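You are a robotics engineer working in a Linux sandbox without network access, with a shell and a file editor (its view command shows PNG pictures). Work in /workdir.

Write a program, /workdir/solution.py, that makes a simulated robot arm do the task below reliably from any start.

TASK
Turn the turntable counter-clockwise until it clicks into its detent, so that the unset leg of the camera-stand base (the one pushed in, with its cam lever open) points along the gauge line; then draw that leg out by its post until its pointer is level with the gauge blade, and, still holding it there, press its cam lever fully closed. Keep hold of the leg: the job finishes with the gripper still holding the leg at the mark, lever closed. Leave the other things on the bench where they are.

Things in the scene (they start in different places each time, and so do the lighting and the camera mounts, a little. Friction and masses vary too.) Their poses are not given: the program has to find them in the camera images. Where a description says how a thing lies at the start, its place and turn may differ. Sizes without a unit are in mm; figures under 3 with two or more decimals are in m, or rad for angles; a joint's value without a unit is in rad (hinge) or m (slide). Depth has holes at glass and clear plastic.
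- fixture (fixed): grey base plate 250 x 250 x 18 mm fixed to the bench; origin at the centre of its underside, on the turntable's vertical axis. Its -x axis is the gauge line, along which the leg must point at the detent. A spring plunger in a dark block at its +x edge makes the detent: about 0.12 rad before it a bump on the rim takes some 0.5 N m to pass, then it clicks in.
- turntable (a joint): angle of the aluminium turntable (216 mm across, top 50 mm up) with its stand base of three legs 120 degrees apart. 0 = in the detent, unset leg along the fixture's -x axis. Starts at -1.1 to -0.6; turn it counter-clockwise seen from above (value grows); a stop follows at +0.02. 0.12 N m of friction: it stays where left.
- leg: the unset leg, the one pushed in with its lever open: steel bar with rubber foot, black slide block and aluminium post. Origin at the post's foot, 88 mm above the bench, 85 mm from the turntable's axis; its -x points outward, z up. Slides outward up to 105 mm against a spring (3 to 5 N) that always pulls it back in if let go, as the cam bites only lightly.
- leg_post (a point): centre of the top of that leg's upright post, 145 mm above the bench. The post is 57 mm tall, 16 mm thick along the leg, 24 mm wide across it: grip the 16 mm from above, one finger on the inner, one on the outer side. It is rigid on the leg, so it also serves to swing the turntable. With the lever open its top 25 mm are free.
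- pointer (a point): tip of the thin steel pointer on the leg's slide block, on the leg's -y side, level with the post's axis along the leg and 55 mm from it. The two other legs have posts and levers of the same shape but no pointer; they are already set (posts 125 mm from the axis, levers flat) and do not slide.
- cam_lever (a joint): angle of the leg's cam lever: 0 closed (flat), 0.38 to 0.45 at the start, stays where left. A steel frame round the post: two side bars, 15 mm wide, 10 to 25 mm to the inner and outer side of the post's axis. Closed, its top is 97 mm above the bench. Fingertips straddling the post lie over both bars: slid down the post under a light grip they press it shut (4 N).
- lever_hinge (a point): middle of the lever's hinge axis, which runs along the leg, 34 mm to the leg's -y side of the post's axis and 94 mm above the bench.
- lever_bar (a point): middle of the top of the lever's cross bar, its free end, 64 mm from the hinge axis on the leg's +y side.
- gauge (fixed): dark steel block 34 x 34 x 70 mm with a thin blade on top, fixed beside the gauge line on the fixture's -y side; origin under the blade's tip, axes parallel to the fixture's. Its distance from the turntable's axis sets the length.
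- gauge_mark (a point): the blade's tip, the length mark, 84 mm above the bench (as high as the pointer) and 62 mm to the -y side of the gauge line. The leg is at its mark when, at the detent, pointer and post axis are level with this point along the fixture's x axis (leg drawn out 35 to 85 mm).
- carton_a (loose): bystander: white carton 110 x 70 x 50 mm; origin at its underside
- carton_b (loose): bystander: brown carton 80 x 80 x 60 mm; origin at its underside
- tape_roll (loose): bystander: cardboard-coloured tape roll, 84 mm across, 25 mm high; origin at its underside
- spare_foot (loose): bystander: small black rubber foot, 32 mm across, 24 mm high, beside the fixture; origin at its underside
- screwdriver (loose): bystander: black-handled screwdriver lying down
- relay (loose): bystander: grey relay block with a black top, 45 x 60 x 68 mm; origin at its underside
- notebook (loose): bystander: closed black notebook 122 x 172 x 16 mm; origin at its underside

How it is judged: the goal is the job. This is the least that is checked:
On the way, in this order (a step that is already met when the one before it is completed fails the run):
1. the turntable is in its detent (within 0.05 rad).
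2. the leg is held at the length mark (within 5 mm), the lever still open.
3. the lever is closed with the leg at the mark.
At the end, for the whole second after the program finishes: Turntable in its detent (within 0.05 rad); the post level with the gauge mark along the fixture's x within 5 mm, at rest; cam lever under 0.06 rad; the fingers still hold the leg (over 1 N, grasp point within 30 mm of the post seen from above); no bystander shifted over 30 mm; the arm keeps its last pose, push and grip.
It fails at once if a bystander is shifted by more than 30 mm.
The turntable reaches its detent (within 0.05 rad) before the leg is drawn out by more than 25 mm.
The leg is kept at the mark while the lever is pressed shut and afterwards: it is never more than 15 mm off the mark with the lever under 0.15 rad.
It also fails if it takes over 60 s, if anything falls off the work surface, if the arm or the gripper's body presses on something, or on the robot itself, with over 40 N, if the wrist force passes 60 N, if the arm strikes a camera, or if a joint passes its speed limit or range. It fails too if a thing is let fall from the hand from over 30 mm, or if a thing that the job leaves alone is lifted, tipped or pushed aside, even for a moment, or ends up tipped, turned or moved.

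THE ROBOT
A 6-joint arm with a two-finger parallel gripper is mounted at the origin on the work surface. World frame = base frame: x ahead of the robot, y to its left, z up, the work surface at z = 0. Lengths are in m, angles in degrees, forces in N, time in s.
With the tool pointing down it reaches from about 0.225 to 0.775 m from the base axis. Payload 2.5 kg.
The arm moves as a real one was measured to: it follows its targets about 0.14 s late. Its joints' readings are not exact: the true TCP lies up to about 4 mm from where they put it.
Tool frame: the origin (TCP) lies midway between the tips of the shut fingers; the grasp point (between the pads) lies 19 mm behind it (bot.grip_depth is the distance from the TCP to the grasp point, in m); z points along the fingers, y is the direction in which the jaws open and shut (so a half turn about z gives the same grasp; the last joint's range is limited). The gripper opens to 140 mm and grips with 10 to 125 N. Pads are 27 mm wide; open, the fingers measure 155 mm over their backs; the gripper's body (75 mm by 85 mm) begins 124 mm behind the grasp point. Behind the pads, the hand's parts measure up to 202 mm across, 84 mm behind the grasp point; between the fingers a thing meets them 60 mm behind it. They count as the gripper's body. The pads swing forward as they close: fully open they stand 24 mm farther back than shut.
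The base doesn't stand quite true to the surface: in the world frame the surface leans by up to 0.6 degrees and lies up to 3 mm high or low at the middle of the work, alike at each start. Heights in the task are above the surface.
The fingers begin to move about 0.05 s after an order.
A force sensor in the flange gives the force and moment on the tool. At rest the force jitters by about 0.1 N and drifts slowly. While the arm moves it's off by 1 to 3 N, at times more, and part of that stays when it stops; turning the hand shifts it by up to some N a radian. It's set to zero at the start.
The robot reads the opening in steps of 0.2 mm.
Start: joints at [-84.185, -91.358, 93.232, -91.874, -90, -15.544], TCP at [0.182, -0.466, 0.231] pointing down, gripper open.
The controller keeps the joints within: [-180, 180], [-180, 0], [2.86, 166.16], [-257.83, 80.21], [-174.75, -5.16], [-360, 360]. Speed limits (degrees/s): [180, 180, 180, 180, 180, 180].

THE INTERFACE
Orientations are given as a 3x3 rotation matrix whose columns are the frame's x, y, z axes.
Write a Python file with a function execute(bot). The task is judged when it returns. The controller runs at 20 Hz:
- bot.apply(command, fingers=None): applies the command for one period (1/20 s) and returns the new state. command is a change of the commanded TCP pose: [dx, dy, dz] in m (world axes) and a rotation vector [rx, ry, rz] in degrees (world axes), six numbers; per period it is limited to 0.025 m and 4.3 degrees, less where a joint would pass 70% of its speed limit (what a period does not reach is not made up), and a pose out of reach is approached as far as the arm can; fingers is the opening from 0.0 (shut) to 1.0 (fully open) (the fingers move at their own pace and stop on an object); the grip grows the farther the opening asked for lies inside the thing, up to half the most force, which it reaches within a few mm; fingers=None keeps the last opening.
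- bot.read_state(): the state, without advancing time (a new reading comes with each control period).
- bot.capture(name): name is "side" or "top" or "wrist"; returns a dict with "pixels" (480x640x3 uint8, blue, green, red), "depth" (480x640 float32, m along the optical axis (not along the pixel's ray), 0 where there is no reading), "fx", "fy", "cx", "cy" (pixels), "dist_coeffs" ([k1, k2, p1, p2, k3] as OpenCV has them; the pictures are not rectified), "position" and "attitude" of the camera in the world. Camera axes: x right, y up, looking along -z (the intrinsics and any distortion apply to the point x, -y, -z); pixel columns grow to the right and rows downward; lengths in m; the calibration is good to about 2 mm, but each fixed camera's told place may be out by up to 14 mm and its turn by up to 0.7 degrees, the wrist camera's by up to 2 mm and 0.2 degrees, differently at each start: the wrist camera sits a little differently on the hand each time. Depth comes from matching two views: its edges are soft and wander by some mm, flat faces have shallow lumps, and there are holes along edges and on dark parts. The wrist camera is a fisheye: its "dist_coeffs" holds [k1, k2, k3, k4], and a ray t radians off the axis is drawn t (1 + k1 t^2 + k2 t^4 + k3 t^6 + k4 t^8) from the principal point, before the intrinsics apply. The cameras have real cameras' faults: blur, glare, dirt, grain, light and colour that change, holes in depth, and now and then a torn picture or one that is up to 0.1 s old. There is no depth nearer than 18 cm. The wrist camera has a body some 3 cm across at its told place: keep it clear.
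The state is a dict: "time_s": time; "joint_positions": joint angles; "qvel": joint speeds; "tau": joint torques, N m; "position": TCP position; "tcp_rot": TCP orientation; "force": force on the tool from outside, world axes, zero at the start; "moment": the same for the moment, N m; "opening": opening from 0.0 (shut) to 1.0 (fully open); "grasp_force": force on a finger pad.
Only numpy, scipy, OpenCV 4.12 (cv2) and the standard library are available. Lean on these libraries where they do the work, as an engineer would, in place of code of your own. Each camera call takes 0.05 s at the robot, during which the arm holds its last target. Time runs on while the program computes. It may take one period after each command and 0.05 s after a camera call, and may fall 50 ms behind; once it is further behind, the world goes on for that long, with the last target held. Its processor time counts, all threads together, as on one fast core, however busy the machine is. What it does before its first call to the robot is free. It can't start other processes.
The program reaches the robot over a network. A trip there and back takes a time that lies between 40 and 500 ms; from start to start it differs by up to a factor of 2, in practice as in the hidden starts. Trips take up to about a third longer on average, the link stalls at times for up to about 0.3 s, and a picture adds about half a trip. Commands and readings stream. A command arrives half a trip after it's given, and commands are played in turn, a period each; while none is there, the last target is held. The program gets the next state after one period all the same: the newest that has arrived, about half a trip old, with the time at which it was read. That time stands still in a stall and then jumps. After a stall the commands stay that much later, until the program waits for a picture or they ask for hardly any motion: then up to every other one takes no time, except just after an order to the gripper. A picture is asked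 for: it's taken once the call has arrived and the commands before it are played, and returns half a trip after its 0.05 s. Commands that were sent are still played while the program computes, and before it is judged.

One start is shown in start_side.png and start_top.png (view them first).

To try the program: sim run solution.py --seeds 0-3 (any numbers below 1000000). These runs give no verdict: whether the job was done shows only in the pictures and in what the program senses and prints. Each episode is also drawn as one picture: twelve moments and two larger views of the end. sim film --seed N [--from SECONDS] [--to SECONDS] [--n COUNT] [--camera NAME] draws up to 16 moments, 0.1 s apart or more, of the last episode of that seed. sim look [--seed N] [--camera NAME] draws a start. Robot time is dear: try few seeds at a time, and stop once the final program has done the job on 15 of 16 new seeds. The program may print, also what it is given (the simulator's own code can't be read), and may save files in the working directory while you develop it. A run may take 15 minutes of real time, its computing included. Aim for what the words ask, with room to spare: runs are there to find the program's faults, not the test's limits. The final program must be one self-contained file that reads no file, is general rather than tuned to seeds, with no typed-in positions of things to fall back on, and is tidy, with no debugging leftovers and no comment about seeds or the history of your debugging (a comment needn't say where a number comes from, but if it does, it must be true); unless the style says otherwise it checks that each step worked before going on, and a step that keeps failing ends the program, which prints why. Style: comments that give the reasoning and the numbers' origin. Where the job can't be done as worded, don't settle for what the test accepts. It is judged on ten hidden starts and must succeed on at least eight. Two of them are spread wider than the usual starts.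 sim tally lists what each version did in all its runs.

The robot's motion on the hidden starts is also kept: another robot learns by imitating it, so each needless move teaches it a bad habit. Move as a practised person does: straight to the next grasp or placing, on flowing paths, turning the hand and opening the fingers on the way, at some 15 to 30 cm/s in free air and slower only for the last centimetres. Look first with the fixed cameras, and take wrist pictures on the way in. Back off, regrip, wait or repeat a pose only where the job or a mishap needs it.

View /workdir/start_side.png

View /workdir/start_top.png

```bash
cd /workdir; ls -la; sim --help; sim run --help; sim look --help; sim film --help; nproc; python3 -V
```

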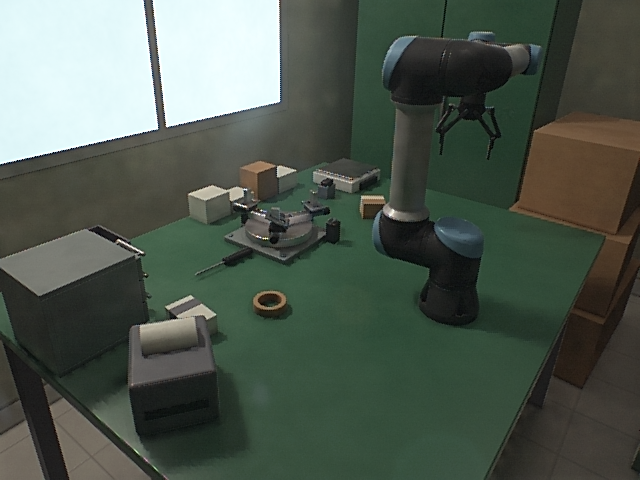

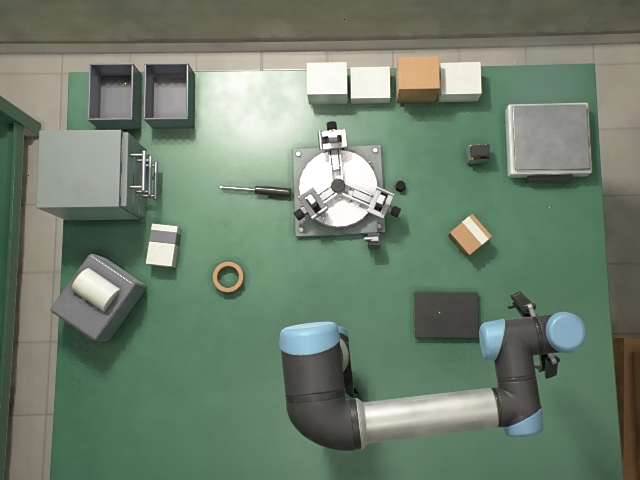

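```text
total 704
drwxr-xr-x  3 agent agent   4096 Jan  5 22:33 .
drwxr-xr-x 23 root  root    4096 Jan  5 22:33 ..
drwxr-xr-x  2 agent agent   4096 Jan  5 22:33 pics
-rw-r--r--  1 agent agent 372247 Jan  1  1970 start_side.png
-rw-r--r--  1 agent agent 335765 Jan  1  1970 start_top.png
usage: sim [-h] {run,look,film,tally} ...

positional arguments:
  {run,look,film,tally}

options:
  -h, --help            show this help message and exit
usage: sim run [-h] [--seeds SEEDS] [--film] program

positional arguments:
  program

options:
  -h, --help     show this help message and exit
  --seeds SEEDS
  --film
usage: sim look [-h] [--seed SEED] [--camera CAMERA]

options:
  -h, --help       show this help message and exit
  --seed SEED
  --camera CAMERA
usage: sim film [-h] [--seed SEED] [--from START] [--to STOP] [--n N]
                [--camera CAMERA]

options:
  -h, --help       show this help message and exit
  --seed SEED
  --from START
  --to STOP
  --n N
  --camera CAMERA
4
Python 3.13.15
```

```bash
cd /workdir; mkdir -p d; cat > probe.py <<'E'
import numpy as np, pickle, time
def execute(bot):
    s=bot.read_state(); print(s, bot.grip_depth)
    o={n:bot.capture(n) for n in ("top","side","wrist")}
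    for n in o: print(n,{k:v for k,v in o[n].items() if k not in('pixels','depth')})
    print(bot.read_state()['time_s'])
    pickle.dump(o,open('d/p_%d.pkl'%int(abs(o['top']['position'][0])*1e6),'wb'))
E
time sim run probe.py --seeds 0-3; ls d pics; python3 -c "import matplotlib"
```

```text
seed 0: ran (2.57 s)
  peaks (forces smoothed over 0.04 s; joint_speed as a share of its limit): {'wrist_N': 0.03, 'joint_speed': 0.0}
  printed:
    {'time_s': 0.0, 'joint_positions': array([-84.18491802, -91.35812043,  93.23169242, -91.87378245,
           -90.00021046, -15.54480335]), 'qvel': array([ 0.05560511, -0.01401434, -0.06421356, -0.02767747, -0.03996466,
           -0.00334833]), 'tau': array([-1.23098918e-02, -2.28525922e+01, -2.36758727e+01, -2.63696774e+00,
           -1.32357962e-02,  7.89886967e-03]), 'position': array([ 0.18211604, -0.46566319,  0.23119886]), 'tcp_rot': array([[ 3.64224832e-01, -9.31311050e-01, -3.28214062e-06],
           [-9.31311050e-01, -3.64224832e-01, -4.02646550e-06],
           [ 2.55445470e-06,  4.52323254e-06, -1.00000000e+00]]), 'force': array([0., 0., 0.]), 'moment': array([-4.12336059e-05, -5.80170008e-04,  3.50950871e-04]), 'grasp_force': 0.0, 'opening': 1.0004499999999998} 0.0188
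    top {'fx': 760.6, 'fy': 760.6, 'cx': 347.9, 'cy': 228.9, 'dist_coeffs': array([0.0874, 0.    , 0.    , 0.    , 0.    ]), 'position': array([ 0.14618512, -0.03842385,  2.10309942]), 'attitude': array([[-0.01301683,  0.98669444, -0.16206371],
           [-0.99990494, -0.01210766,  0.00659638],
           [ 0.0045464 ,  0.16213417,  0.98675825]])}
    side {'fx': 486.76, 'fy': 486.76, 'cx': 316.42, 'cy': 217.2, 'dist_coeffs': array([0., 0., 0., 0., 0.]), 'position': array([-0.35790218,  1.01987771,  0.68262615]), 'attitude': array([[-0.78470381,  0.26174507, -0.56189807],
           [-0.61963926, -0.30644447,  0.72259184],
           [ 0.01694429,  0.91519468,  0.40265567]])}
    wrist {'fx': 419.3, 'fy': 419.0, 'cx': 319.5, 'cy': 239.5, 'dist_coeffs': array([-0.012,  0.   ,  0.   ,  0.   ]), 'position': array([ 0.19891763, -0.53540343,  0.45608884]), 'attitude': array([[-9.31328886e-01,  3.55763634e-01,  7.78379206e-02],
           [-3.64178301e-01, -9.10285664e-01, -1.96860802e-01],
           [ 8.18828734e-04, -2.11689034e-01,  9.77336729e-01]])}
    1.1083
seed 1: ran (2.49 s)
  peaks (forces smoothed over 0.04 s; joint_speed as a share of its limit): {'wrist_N': 0.03, 'joint_speed': 0.0}
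  printed:
    {'time_s': 0.0, 'joint_positions': array([-84.18491802, -91.35812043,  93.23169242, -91.87378245,
           -90.00021046, -15.5441158 ]), 'qvel': array([ 0.0059949 ,  0.02095739, -0.05363256, -0.00080551,  0.09808506,
            0.05924836]), 'tau': array([-8.05618365e-03, -2.28783144e+01, -2.36661643e+01, -2.63405467e+00,
            8.44015398e-03,  1.83192913e-02]), 'position': array([ 0.18211604, -0.46566319,  0.23119886]), 'tcp_rot': array([[ 3.64213656e-01, -9.31315421e-01, -3.28214062e-06],
           [-9.31315421e-01, -3.64213656e-01, -4.02646550e-06],
           [ 2.55450898e-06,  4.52320189e-06, -1.00000000e+00]]), 'force': array([0., 0., 0.]), 'moment': array([0.0067245 , 0.00448274, 0.00253387]), 'grasp_force': 0.0, 'opening': 1.0004499999999998} 0.0188
    top {'fx': 760.6, 'fy': 760.6, 'cx': 347.9, 'cy': 228.9, 'dist_coeffs': array([0.0874, 0.    , 0.    , 0.    , 0.    ]), 'position': array([ 0.11780574, -0.02507198,  2.11822317]), 'attitude': array([[-0.01995643,  0.98587984, -0.16626086],
           [-0.99978811, -0.02051776, -0.00165906],
           [-0.00504693,  0.16619253,  0.98608041]])}
    side {'fx': 486.76, 'fy': 486.76, 'cx': 316.42, 'cy': 217.2, 'dist_coeffs': array([0., 0., 0., 0., 0.]), 'position': array([-0.35856789,  1.03379806,  0.6990066 ]), 'attitude': array([[-0.79820966,  0.22904071, -0.55713705],
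           [-0.60208175, -0.3324383 ,  0.7259355 ],
           [-0.01894491,  0.91489078,  0.40325669]])}
    wrist {'fx': 419.3, 'fy': 419.0, 'cx': 319.5, 'cy': 239.5, 'dist_coeffs': array([-0.012,  0.   ,  0.   ,  0.   ]), 'position': array([ 0.19891565, -0.53540401,  0.4560885 ]), 'attitude': array([[-9.31328944e-01,  3.55763491e-01,  7.78378872e-02],
           [-3.64178154e-01, -9.10285727e-01, -1.96860782e-01],
           [ 8.18838651e-04, -2.11689002e-01,  9.77336736e-01]])}
    1.075
seed 2: ran (2.5 s)
  peaks (forces smoothed over 0.04 s; joint_speed as a share of its limit): {'wrist_N': 0.03, 'joint_speed': 0.0}
  printed:
    {'time_s': 0.0, 'joint_positions': array([-84.18423047, -91.35812043,  93.23169242, -91.87378245,
           -90.00021046, -15.5441158 ]), 'qvel': array([-0.00295139, -0.02383372,  0.05325003,  0.02806437,  0.06332352,
           -0.05609944]), 'tau': array([-1.22394247e-02, -2.28956051e+01, -2.36766393e+01, -2.63735878e+00,
           -1.14559099e-02, -1.40771369e-02]), 'position': array([ 0.18212163, -0.465661  ,  0.23119886]), 'tcp_rot': array([[ 3.64224832e-01, -9.31311050e-01, -3.28209230e-06],
           [-9.31311050e-01, -3.64224832e-01, -4.02650489e-06],
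           [ 2.55450898e-06,  4.52320189e-06, -1.00000000e+00]]), 'force': array([0., 0., 0.]), 'moment': array([-0.00010323,  0.00097692,  0.00073669]), 'grasp_force': 0.0, 'opening': 1.0004499999999998} 0.0188
    top {'fx': 760.6, 'fy': 760.6, 'cx': 347.9, 'cy': 228.9, 'dist_coeffs': array([0.0874, 0.    , 0.    , 0.    , 0.    ]), 'position': array([ 0.13599185, -0.01234214,  2.13408318]), 'attitude': array([[ 0.01064823,  0.98555035, -0.16904771],
           [-0.99975224,  0.01379765,  0.01746656],
           [ 0.01954664,  0.16881984,  0.98545309]])}
    side {'fx': 486.76, 'fy': 486.76, 'cx': 316.42, 'cy': 217.2, 'dist_coeffs': array([0., 0., 0., 0., 0.]), 'position': array([-0.35944041,  1.04192209,  0.72257637]), 'attitude': array([[-0.78928956,  0.24851931, -0.56148032],
           [-0.61401726, -0.32271836,  0.72030248],
           [-0.00219093,  0.91328583,  0.40731338]])}
    wrist {'fx': 419.3, 'fy': 419.0, 'cx': 319.5, 'cy': 239.5, 'dist_coeffs': array([-0.012,  0.   ,  0.   ,  0.   ]), 'position': array([ 0.19891584, -0.53540566,  0.45608724]), 'attitude': array([[-9.31328947e-01,  3.55763469e-01,  7.78379529e-02],
           [-3.64178146e-01, -9.10285708e-01, -1.96860883e-01],
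           [ 8.18865203e-04, -2.11689121e-01,  9.77336710e-01]])}
    1.075
seed 3: ran (2.17 s)
  peaks (forces smoothed over 0.04 s; joint_speed as a share of its limit): {'wrist_N': 0.03, 'joint_speed': 0.0}
  printed:
    {'time_s': 0.0, 'joint_positions': array([-84.18491802, -91.35812043,  93.23169242, -91.87378245,
           -89.99952291, -15.5441158 ]), 'qvel': array([-0.01476595,  0.04415544,  0.01548026,  0.04234505,  0.00568147,
           -0.03925226]), 'tau': array([-2.86570073e-02, -2.29246552e+01, -2.36810584e+01, -2.61535204e+00,
           -2.19953071e-03, -2.76035977e-03]), 'position': array([ 0.18212014, -0.46566277,  0.23119886]), 'tcp_rot': array([[ 3.64213656e-01, -9.31315421e-01,  8.65610826e-06],
           [-9.31315421e-01, -3.64213656e-01, -2.81064739e-06],
           [ 5.77027209e-06, -7.03789095e-06, -1.00000000e+00]]), 'force': array([0., 0., 0.]), 'moment': array([-0.00529383,  0.00082916,  0.00403562]), 'grasp_force': 0.0, 'opening': 1.0004499999999998} 0.0188
    top {'fx': 760.6, 'fy': 760.6, 'cx': 347.9, 'cy': 228.9, 'dist_coeffs': array([0.0874, 0.    , 0.    , 0.    , 0.    ]), 'position': array([ 0.14915949, -0.02785785,  2.13124125]), 'attitude': array([[ 0.0234777 ,  0.9887359 , -0.14781785],
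           [-0.99968682,  0.02450019,  0.00510001],
           [ 0.00866413,  0.14765182,  0.98900145]])}
    side {'fx': 486.76, 'fy': 486.76, 'cx': 316.42, 'cy': 217.2, 'dist_coeffs': array([0., 0., 0., 0., 0.]), 'position': array([-0.37855999,  1.05142319,  0.6868113 ]), 'attitude': array([[-0.7943773 ,  0.23413675, -0.56048611],
           [-0.60730845, -0.28809311,  0.74039098],
           [ 0.01188055,  0.92853774,  0.37104786]])}
    wrist {'fx': 419.3, 'fy': 419.0, 'cx': 319.5, 'cy': 239.5, 'dist_coeffs': array([-0.012,  0.   ,  0.   ,  0.   ]), 'position': array([ 0.19891705, -0.53540362,  0.45608877]), 'attitude': array([[-9.31328992e-01,  3.55763388e-01,  7.78377882e-02],
           [-3.64178032e-01, -9.10285782e-01, -1.96860753e-01],
           [ 8.18783353e-04, -2.11688939e-01,  9.77336750e-01]])}
    0.8
4 run
d:
p_117805.pkl
p_135991.pkl
p_146185.pkl
p_149159.pkl

pics:

real	0m5.709s
user	0m0.029s
sys	0m0.000s
Traceback (most recent call last):
  File "<string>", line 1, in <module>
    import matplotlib
ModuleNotFoundError: No module named 'matplotlib'
```

```bash
cd /workdir; cat > lib.py <<'E'
import numpy as np, cv2, pickle
def rays(c, fish):
    u,v=np.meshgrid(np.arange(640.),np.arange(480.))
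    K=np.array([[c['fx'],0,c['cx']],[0,c['fy'],c['cy']],[0,0,1]])
    p=np.stack([u,v],-1).reshape(-1,1,2)
    n=(cv2.fisheye.undistortPoints(p,K,c['dist_coeffs']) if fish else cv2.undistortPoints(p,K,c['dist_coeffs'])).reshape(480,640,2)
    return np.dstack([n[...,0],-n[...,1],-np.ones((480,640))])
def cloud(c):
    return (rays(c,len(c['dist_coeffs'])==4)*c['depth'][...,None])@c['attitude'].T+c['position']
def hcol(z,valid,lo=0,hi=.16):
    h=cv2.applyColorMap(np.clip((z-lo)/(hi-lo)*255,0,255).astype(np.uint8),cv2.COLORMAP_TURBO);h[~valid]=0;return h
E
cat > v.py <<'E'
from lib import *
import glob
rows=[]
for f in sorted(glob.glob('d/p_*')):
    o=pickle.load(open(f,'rb'));c=o['top'];P=cloud(c)
    sl=np.s_[100:280,250:430]
    rows.append(np.vstack([cv2.resize(a[sl],None,fx=2.6,fy=2.6,interpolation=cv2.INTER_CUBIC) for a in (c['pixels'],hcol(P[...,2],c['depth']>0))]))
cv2.imwrite('a.png',np.hstack(rows))
rows=[]
for f in sorted(glob.glob('d/p_*')):
    o=pickle.load(open(f,'rb'));c=o['side'];P=cloud(c)
    sl=np.s_[130:310,190:370]
    rows.append(np.vstack([cv2.resize(a[sl],None,fx=2.6,fy=2.6,interpolation=cv2.INTER_CUBIC) for a in (c['pixels'],hcol(P[...,2],c['depth']>0))]))
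cv2.imwrite('b.png',np.hstack(rows))
E
python3 v.py
```

View /workdir/a.png

View /workdir/b.png

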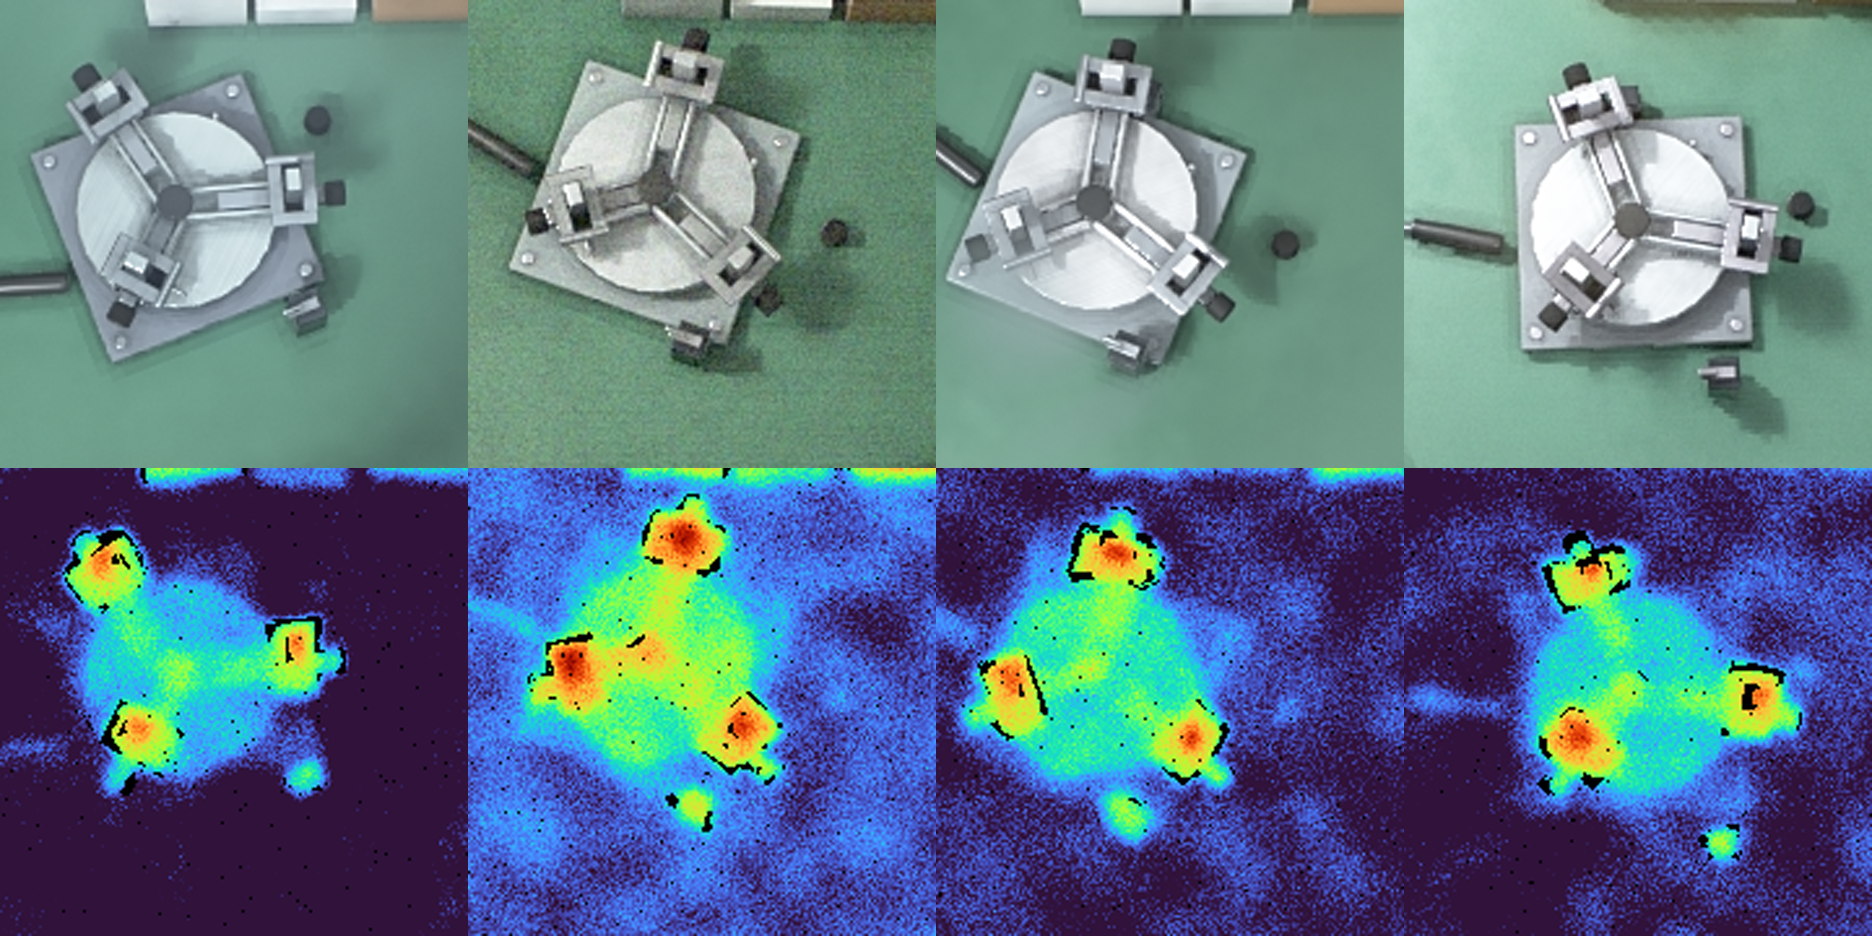

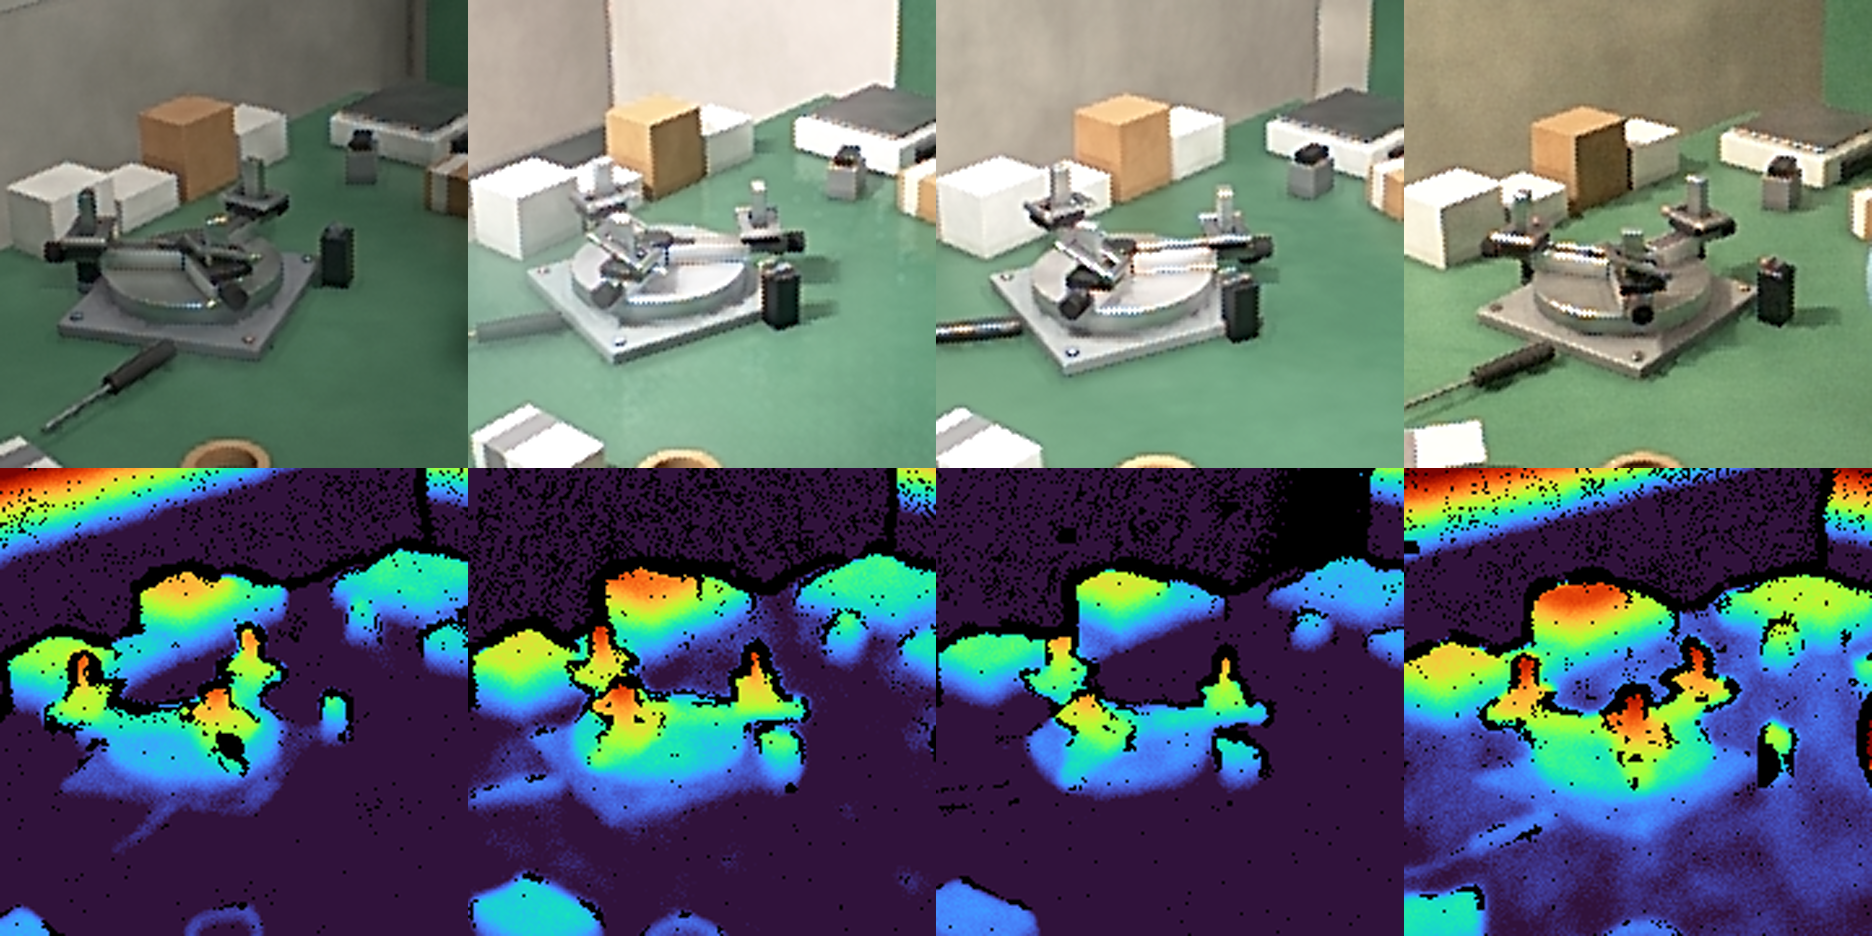

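```bash
cd /workdir; cat > coarse.py <<'E'
import numpy as np, cv2, pickle, time
from scipy.spatial.transform import Rotation as Rot
def unit(a): return np.array([np.cos(a),np.sin(a)])
def cloud(c):
    v,u=np.nonzero(c['depth']>0)
    K=np.array([[c['fx'],0,c['cx']],[0,c['fy'],c['cy']],[0,0,1]])
    n=cv2.undistortPoints(np.c_[u,v].astype(np.float32)[:,None],K,c['dist_coeffs'])[:,0]
    return (np.c_[n[:,0],-n[:,1],-np.ones(len(n))]*c['depth'][v,u,None])@c['attitude'].T+c['position']
CELL=.005;O=np.array([.1,-.6]);SH=(170,240)
def hmap(c):
    P=cloud(c); ij=np.round((P[:,:2]-O)/CELL).astype(int)
    k=((ij>=0)&(ij<SH)).all(1)&(P[:,2]>-.06);P=P[k];ij=ij[k]
    A=np.c_[P[:,:2],np.ones(len(P))];h=P[:,2]-np.percentile(P[:,2],35)
    for t in(.025,.015,.01):
        k=abs(h)<t;h=P[:,2]-A@np.linalg.lstsq(A[k],P[k,2],rcond=None)[0]
    idx=np.ravel_multi_index(ij.T,SH)
    s=np.bincount(idx,np.clip(h,0,.2),SH[0]*SH[1]).reshape(SH);n=np.bincount(idx,None,SH[0]*SH[1]).reshape(SH)*1.
    return (cv2.GaussianBlur(s,(0,0),.8)/(cv2.GaussianBlur(n,(0,0),.8)+1e-6)).astype(np.float32)
def tmpl(a):
    g=np.arange(-32,33)*CELL;x,y=np.meshgrid(g,g,indexing='ij');r=np.hypot(x,y)
    T=np.where(r<.108,.05,np.where(r<.14,.018,0))
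    for k,R in enumerate((.085,.125,.125)):
        c,s=unit(a+k*2*np.pi/3);u=x*c+y*s;v=-x*s+y*c
        T[(u>0)&(u<R+.05)&(abs(v)<.015)]=.075
        T[(abs(u-R)<.025)&(abs(v)<.036)]=.1
        T[(abs(u-R)<.01)&(abs(v)<.013)]=.145
    return cv2.GaussianBlur(T.astype(np.float32),(0,0),1.2)
def coarse(c):
    H=hmap(c);best=[]
    for a in np.radians(np.arange(0,360,5)):
        _,m,_,l=cv2.minMaxLoc(cv2.matchTemplate(H,tmpl(a),cv2.TM_CCOEFF_NORMED));best.append((m,a,l))
    m,a,l=max(best)
    return m,a,O+(np.array(l[::-1])+32)*CELL,max(b[0] for b in best if np.cos(b[1]-a)<.5)
E
cat > t.py <<'E'
from coarse import *
import glob
for f in sorted(glob.glob('d/p_*')):
    t=time.process_time();print(coarse(pickle.load(open(f,'rb'))['top']),time.process_time()-t)
E
python3 t.py
cp coarse.py probe.py; cat >> probe.py <<'E'
def execute(bot):
    s=bot.read_state();top=bot.capture('top');m,a,c,_=coarse(top)
    st=dict(p=s['position'].copy(),R=s['tcp_rot'].copy())
    def go(p,a,T,f):
        R=np.array([[-np.sin(a),np.cos(a),0],[np.cos(a),np.sin(a),0],[0,0,-1]])
        n=int(T*20);u=np.linspace(0,1,n+1);w=np.diff(u*u*(3-2*u));rv=Rot.from_matrix(R@st['R'].T).as_rotvec(degrees=True)
        for k in w: bot.apply(np.r_[p-st['p'],rv]*k,f)
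        st['p']=p;st['R']=R
        for _ in range(6): s=bot.apply(np.zeros(6))
        print(s['time_s'],s['position']-p,s['joint_positions'],s['opening'],s['force'])
    o={'top':top,'w':[],'c':(a,c)}
    go(np.r_[c+.085*unit(a),.25],a,3,.4);o['w'].append(bot.capture('wrist'))
    go(np.r_[c+.085*unit(a),.185],a,.6,.4);o['w'].append(bot.capture('wrist'))
    go(np.r_[c+.14*unit(a+.85),.17],a+.85,1,.11);o['w'].append(bot.capture('wrist'))
    pickle.dump(o,open('d/q_%d.pkl'%int(abs(o['top']['position'][0])*1e6),'wb'))
E
sim run probe.py --seeds 0-3
cat > v.py <<'E'
from lib import *
import glob
F=[pickle.load(open(f,'rb')) for f in sorted(glob.glob('d/q_*'))]
cv2.imwrite('a.png',np.vstack([np.hstack([c['pixels'] for c in o['w']]) for o in F]))
cv2.imwrite('b.png',np.vstack([np.hstack([hcol(cloud(c)[...,2],c['depth']>0,-.01) for c in o['w']]) for o in F[:2]]))
E
python3 v.py
```

View /workdir/a.png

View /workdir/b.png

```text
(0.9376296997070312, np.float64(2.705260340591211), array([0.62, 0.06]), 0.7763548493385315) 0.4541074300000001
(0.9477683305740356, np.float64(1.8325957145940461), array([0.65 , 0.025]), 0.8457942008972168) 0.38697344999999994
(0.9397592544555664, np.float64(1.9198621771937625), array([0.625, 0.05 ]), 0.8437626957893372) 0.4067425600000001
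(0.9399816989898682, np.float64(2.530727415391778), array([ 0.585, -0.01 ]), 0.8053212761878967) 0.4095536100000001
seed 0: ran (8.59 s, 0.09 s of it while the program computed)
  peaks (forces smoothed over 0.04 s; joint_speed as a share of its limit): {'wrist_N': 1.68, 'joint_speed': 0.52}
  printed:
    3.6833 [-0.00298597 -0.00432991 -0.00020208] [ -0.82024638 -76.45892593  73.90192988 -87.43702647 -89.99677271
     158.48081368] 0.39937857142857136 [ 4.33920396 -5.77606229 -0.14136416]
    4.9917 [-8.58255976e-05 -4.74217284e-06  6.81266811e-03] [ -0.39740353 -75.67718231  81.39209255 -95.67111753 -90.00021046
     159.60358178] 0.39937857142857136 [ 4.73294165 -6.59981627 -0.551138  ]
    6.7167 [0.0044919 0.0012786 0.0007926] [  -3.68457699  -89.14214887   99.91879744 -100.77823413  -90.00158556
      109.84288482] 0.1095285714285714 [ 3.10353798 -2.54551691  0.03620144]
seed 1: ran (8.49 s, 0.08 s of it while the program computed)
  peaks (forces smoothed over 0.04 s; joint_speed as a share of its limit): {'wrist_N': 0.84, 'joint_speed': 0.47}
  printed:
    3.65 [-0.0019575  -0.00304845 -0.00011524] [ -4.39069018 -84.54656898  83.42448844 -88.87675481 -89.99677271
     110.33241996] 0.39937857142857136 [-2.78575319 -0.37189549 -0.58407497]
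    4.9167 [-8.39499625e-05  8.98033045e-06  5.96144814e-03] [ -4.04622795 -83.75107438  91.16491907 -97.37623993 -90.00021046
     110.95258948] 0.39937857142857136 [-2.79712787 -0.41666252 -1.04398085]
    6.6083 [0.0033124  0.00581338 0.00099311] [ -14.59323504  -91.12985405  101.87075006 -100.73973137  -90.00364821
       54.89256534] 0.1095285714285714 [-0.2117199   0.07595069 -0.62656689]
seed 2: ran (8.57 s, 0.08 s of it while the program computed)
  peaks (forces smoothed over 0.04 s; joint_speed as a share of its limit): {'wrist_N': 1.06, 'joint_speed': 0.54}
  printed:
    3.675 [-0.00241936 -0.00308833 -0.00010431] [ -2.76051066 -72.37557031  68.6153629  -86.24137814 -89.99608516
     161.68066838] 0.39937857142857136 [-2.06494082 -1.29975641  0.19467   ]
    5.0 [-1.75972277e-04  5.06279749e-06  5.18139149e-03] [ -2.46417689 -71.85372035  76.64043896 -94.72711227 -89.99952291
     162.53597977] 0.39937857142857136 [-2.10147472 -0.35055462 -1.95401054]
    6.7333 [0.00550932 0.00106388 0.00093885] [  -5.00467175  -85.28843474   95.83681693 -100.54996775  -90.00158556
      113.95099221] 0.1095285714285714 [-0.25795963 -0.87187328 -0.41797489]
seed 3: ran (8.11 s, 0.09 s of it while the program computed)
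  peaks (forces smoothed over 0.04 s; joint_speed as a share of its limit): {'wrist_N': 0.9, 'joint_speed': 0.49}
  printed:
    3.5917 [-6.03480542e-04 -8.74862327e-04 -6.54012465e-05] [-10.84059067 -89.12083484  88.26483589 -89.14077377 -89.99677271
     114.03487323] 0.39937857142857136 [ 0.12029439 -1.22398557 -0.6240745 ]
    4.7917 [-1.62865127e-04  2.96345890e-05  1.89992154e-03] [-10.72714502 -88.45803726  96.8186374  -98.3133697  -89.99952291
     114.27276531] 0.39937857142857136 [ 0.17912763 -0.99647779 -0.66784541]
    6.4167 [0.00112019 0.00127798 0.00031532] [ -22.55643166  -97.28823361  107.6331012  -100.34920334  -90.00364821
       54.61960824] 0.1095285714285714 [ 0.09773556 -0.25355928 -0.72044399]
seed 0 drawn, picture: /workdir/pics/film_8_0.png
seed 1 drawn, picture: /workdir/pics/film_8_1.png
seed 2 drawn, picture: /workdir/pics/film_8_2.png
seed 3 drawn, picture: /workdir/pics/film_8_3.png
4 run
```

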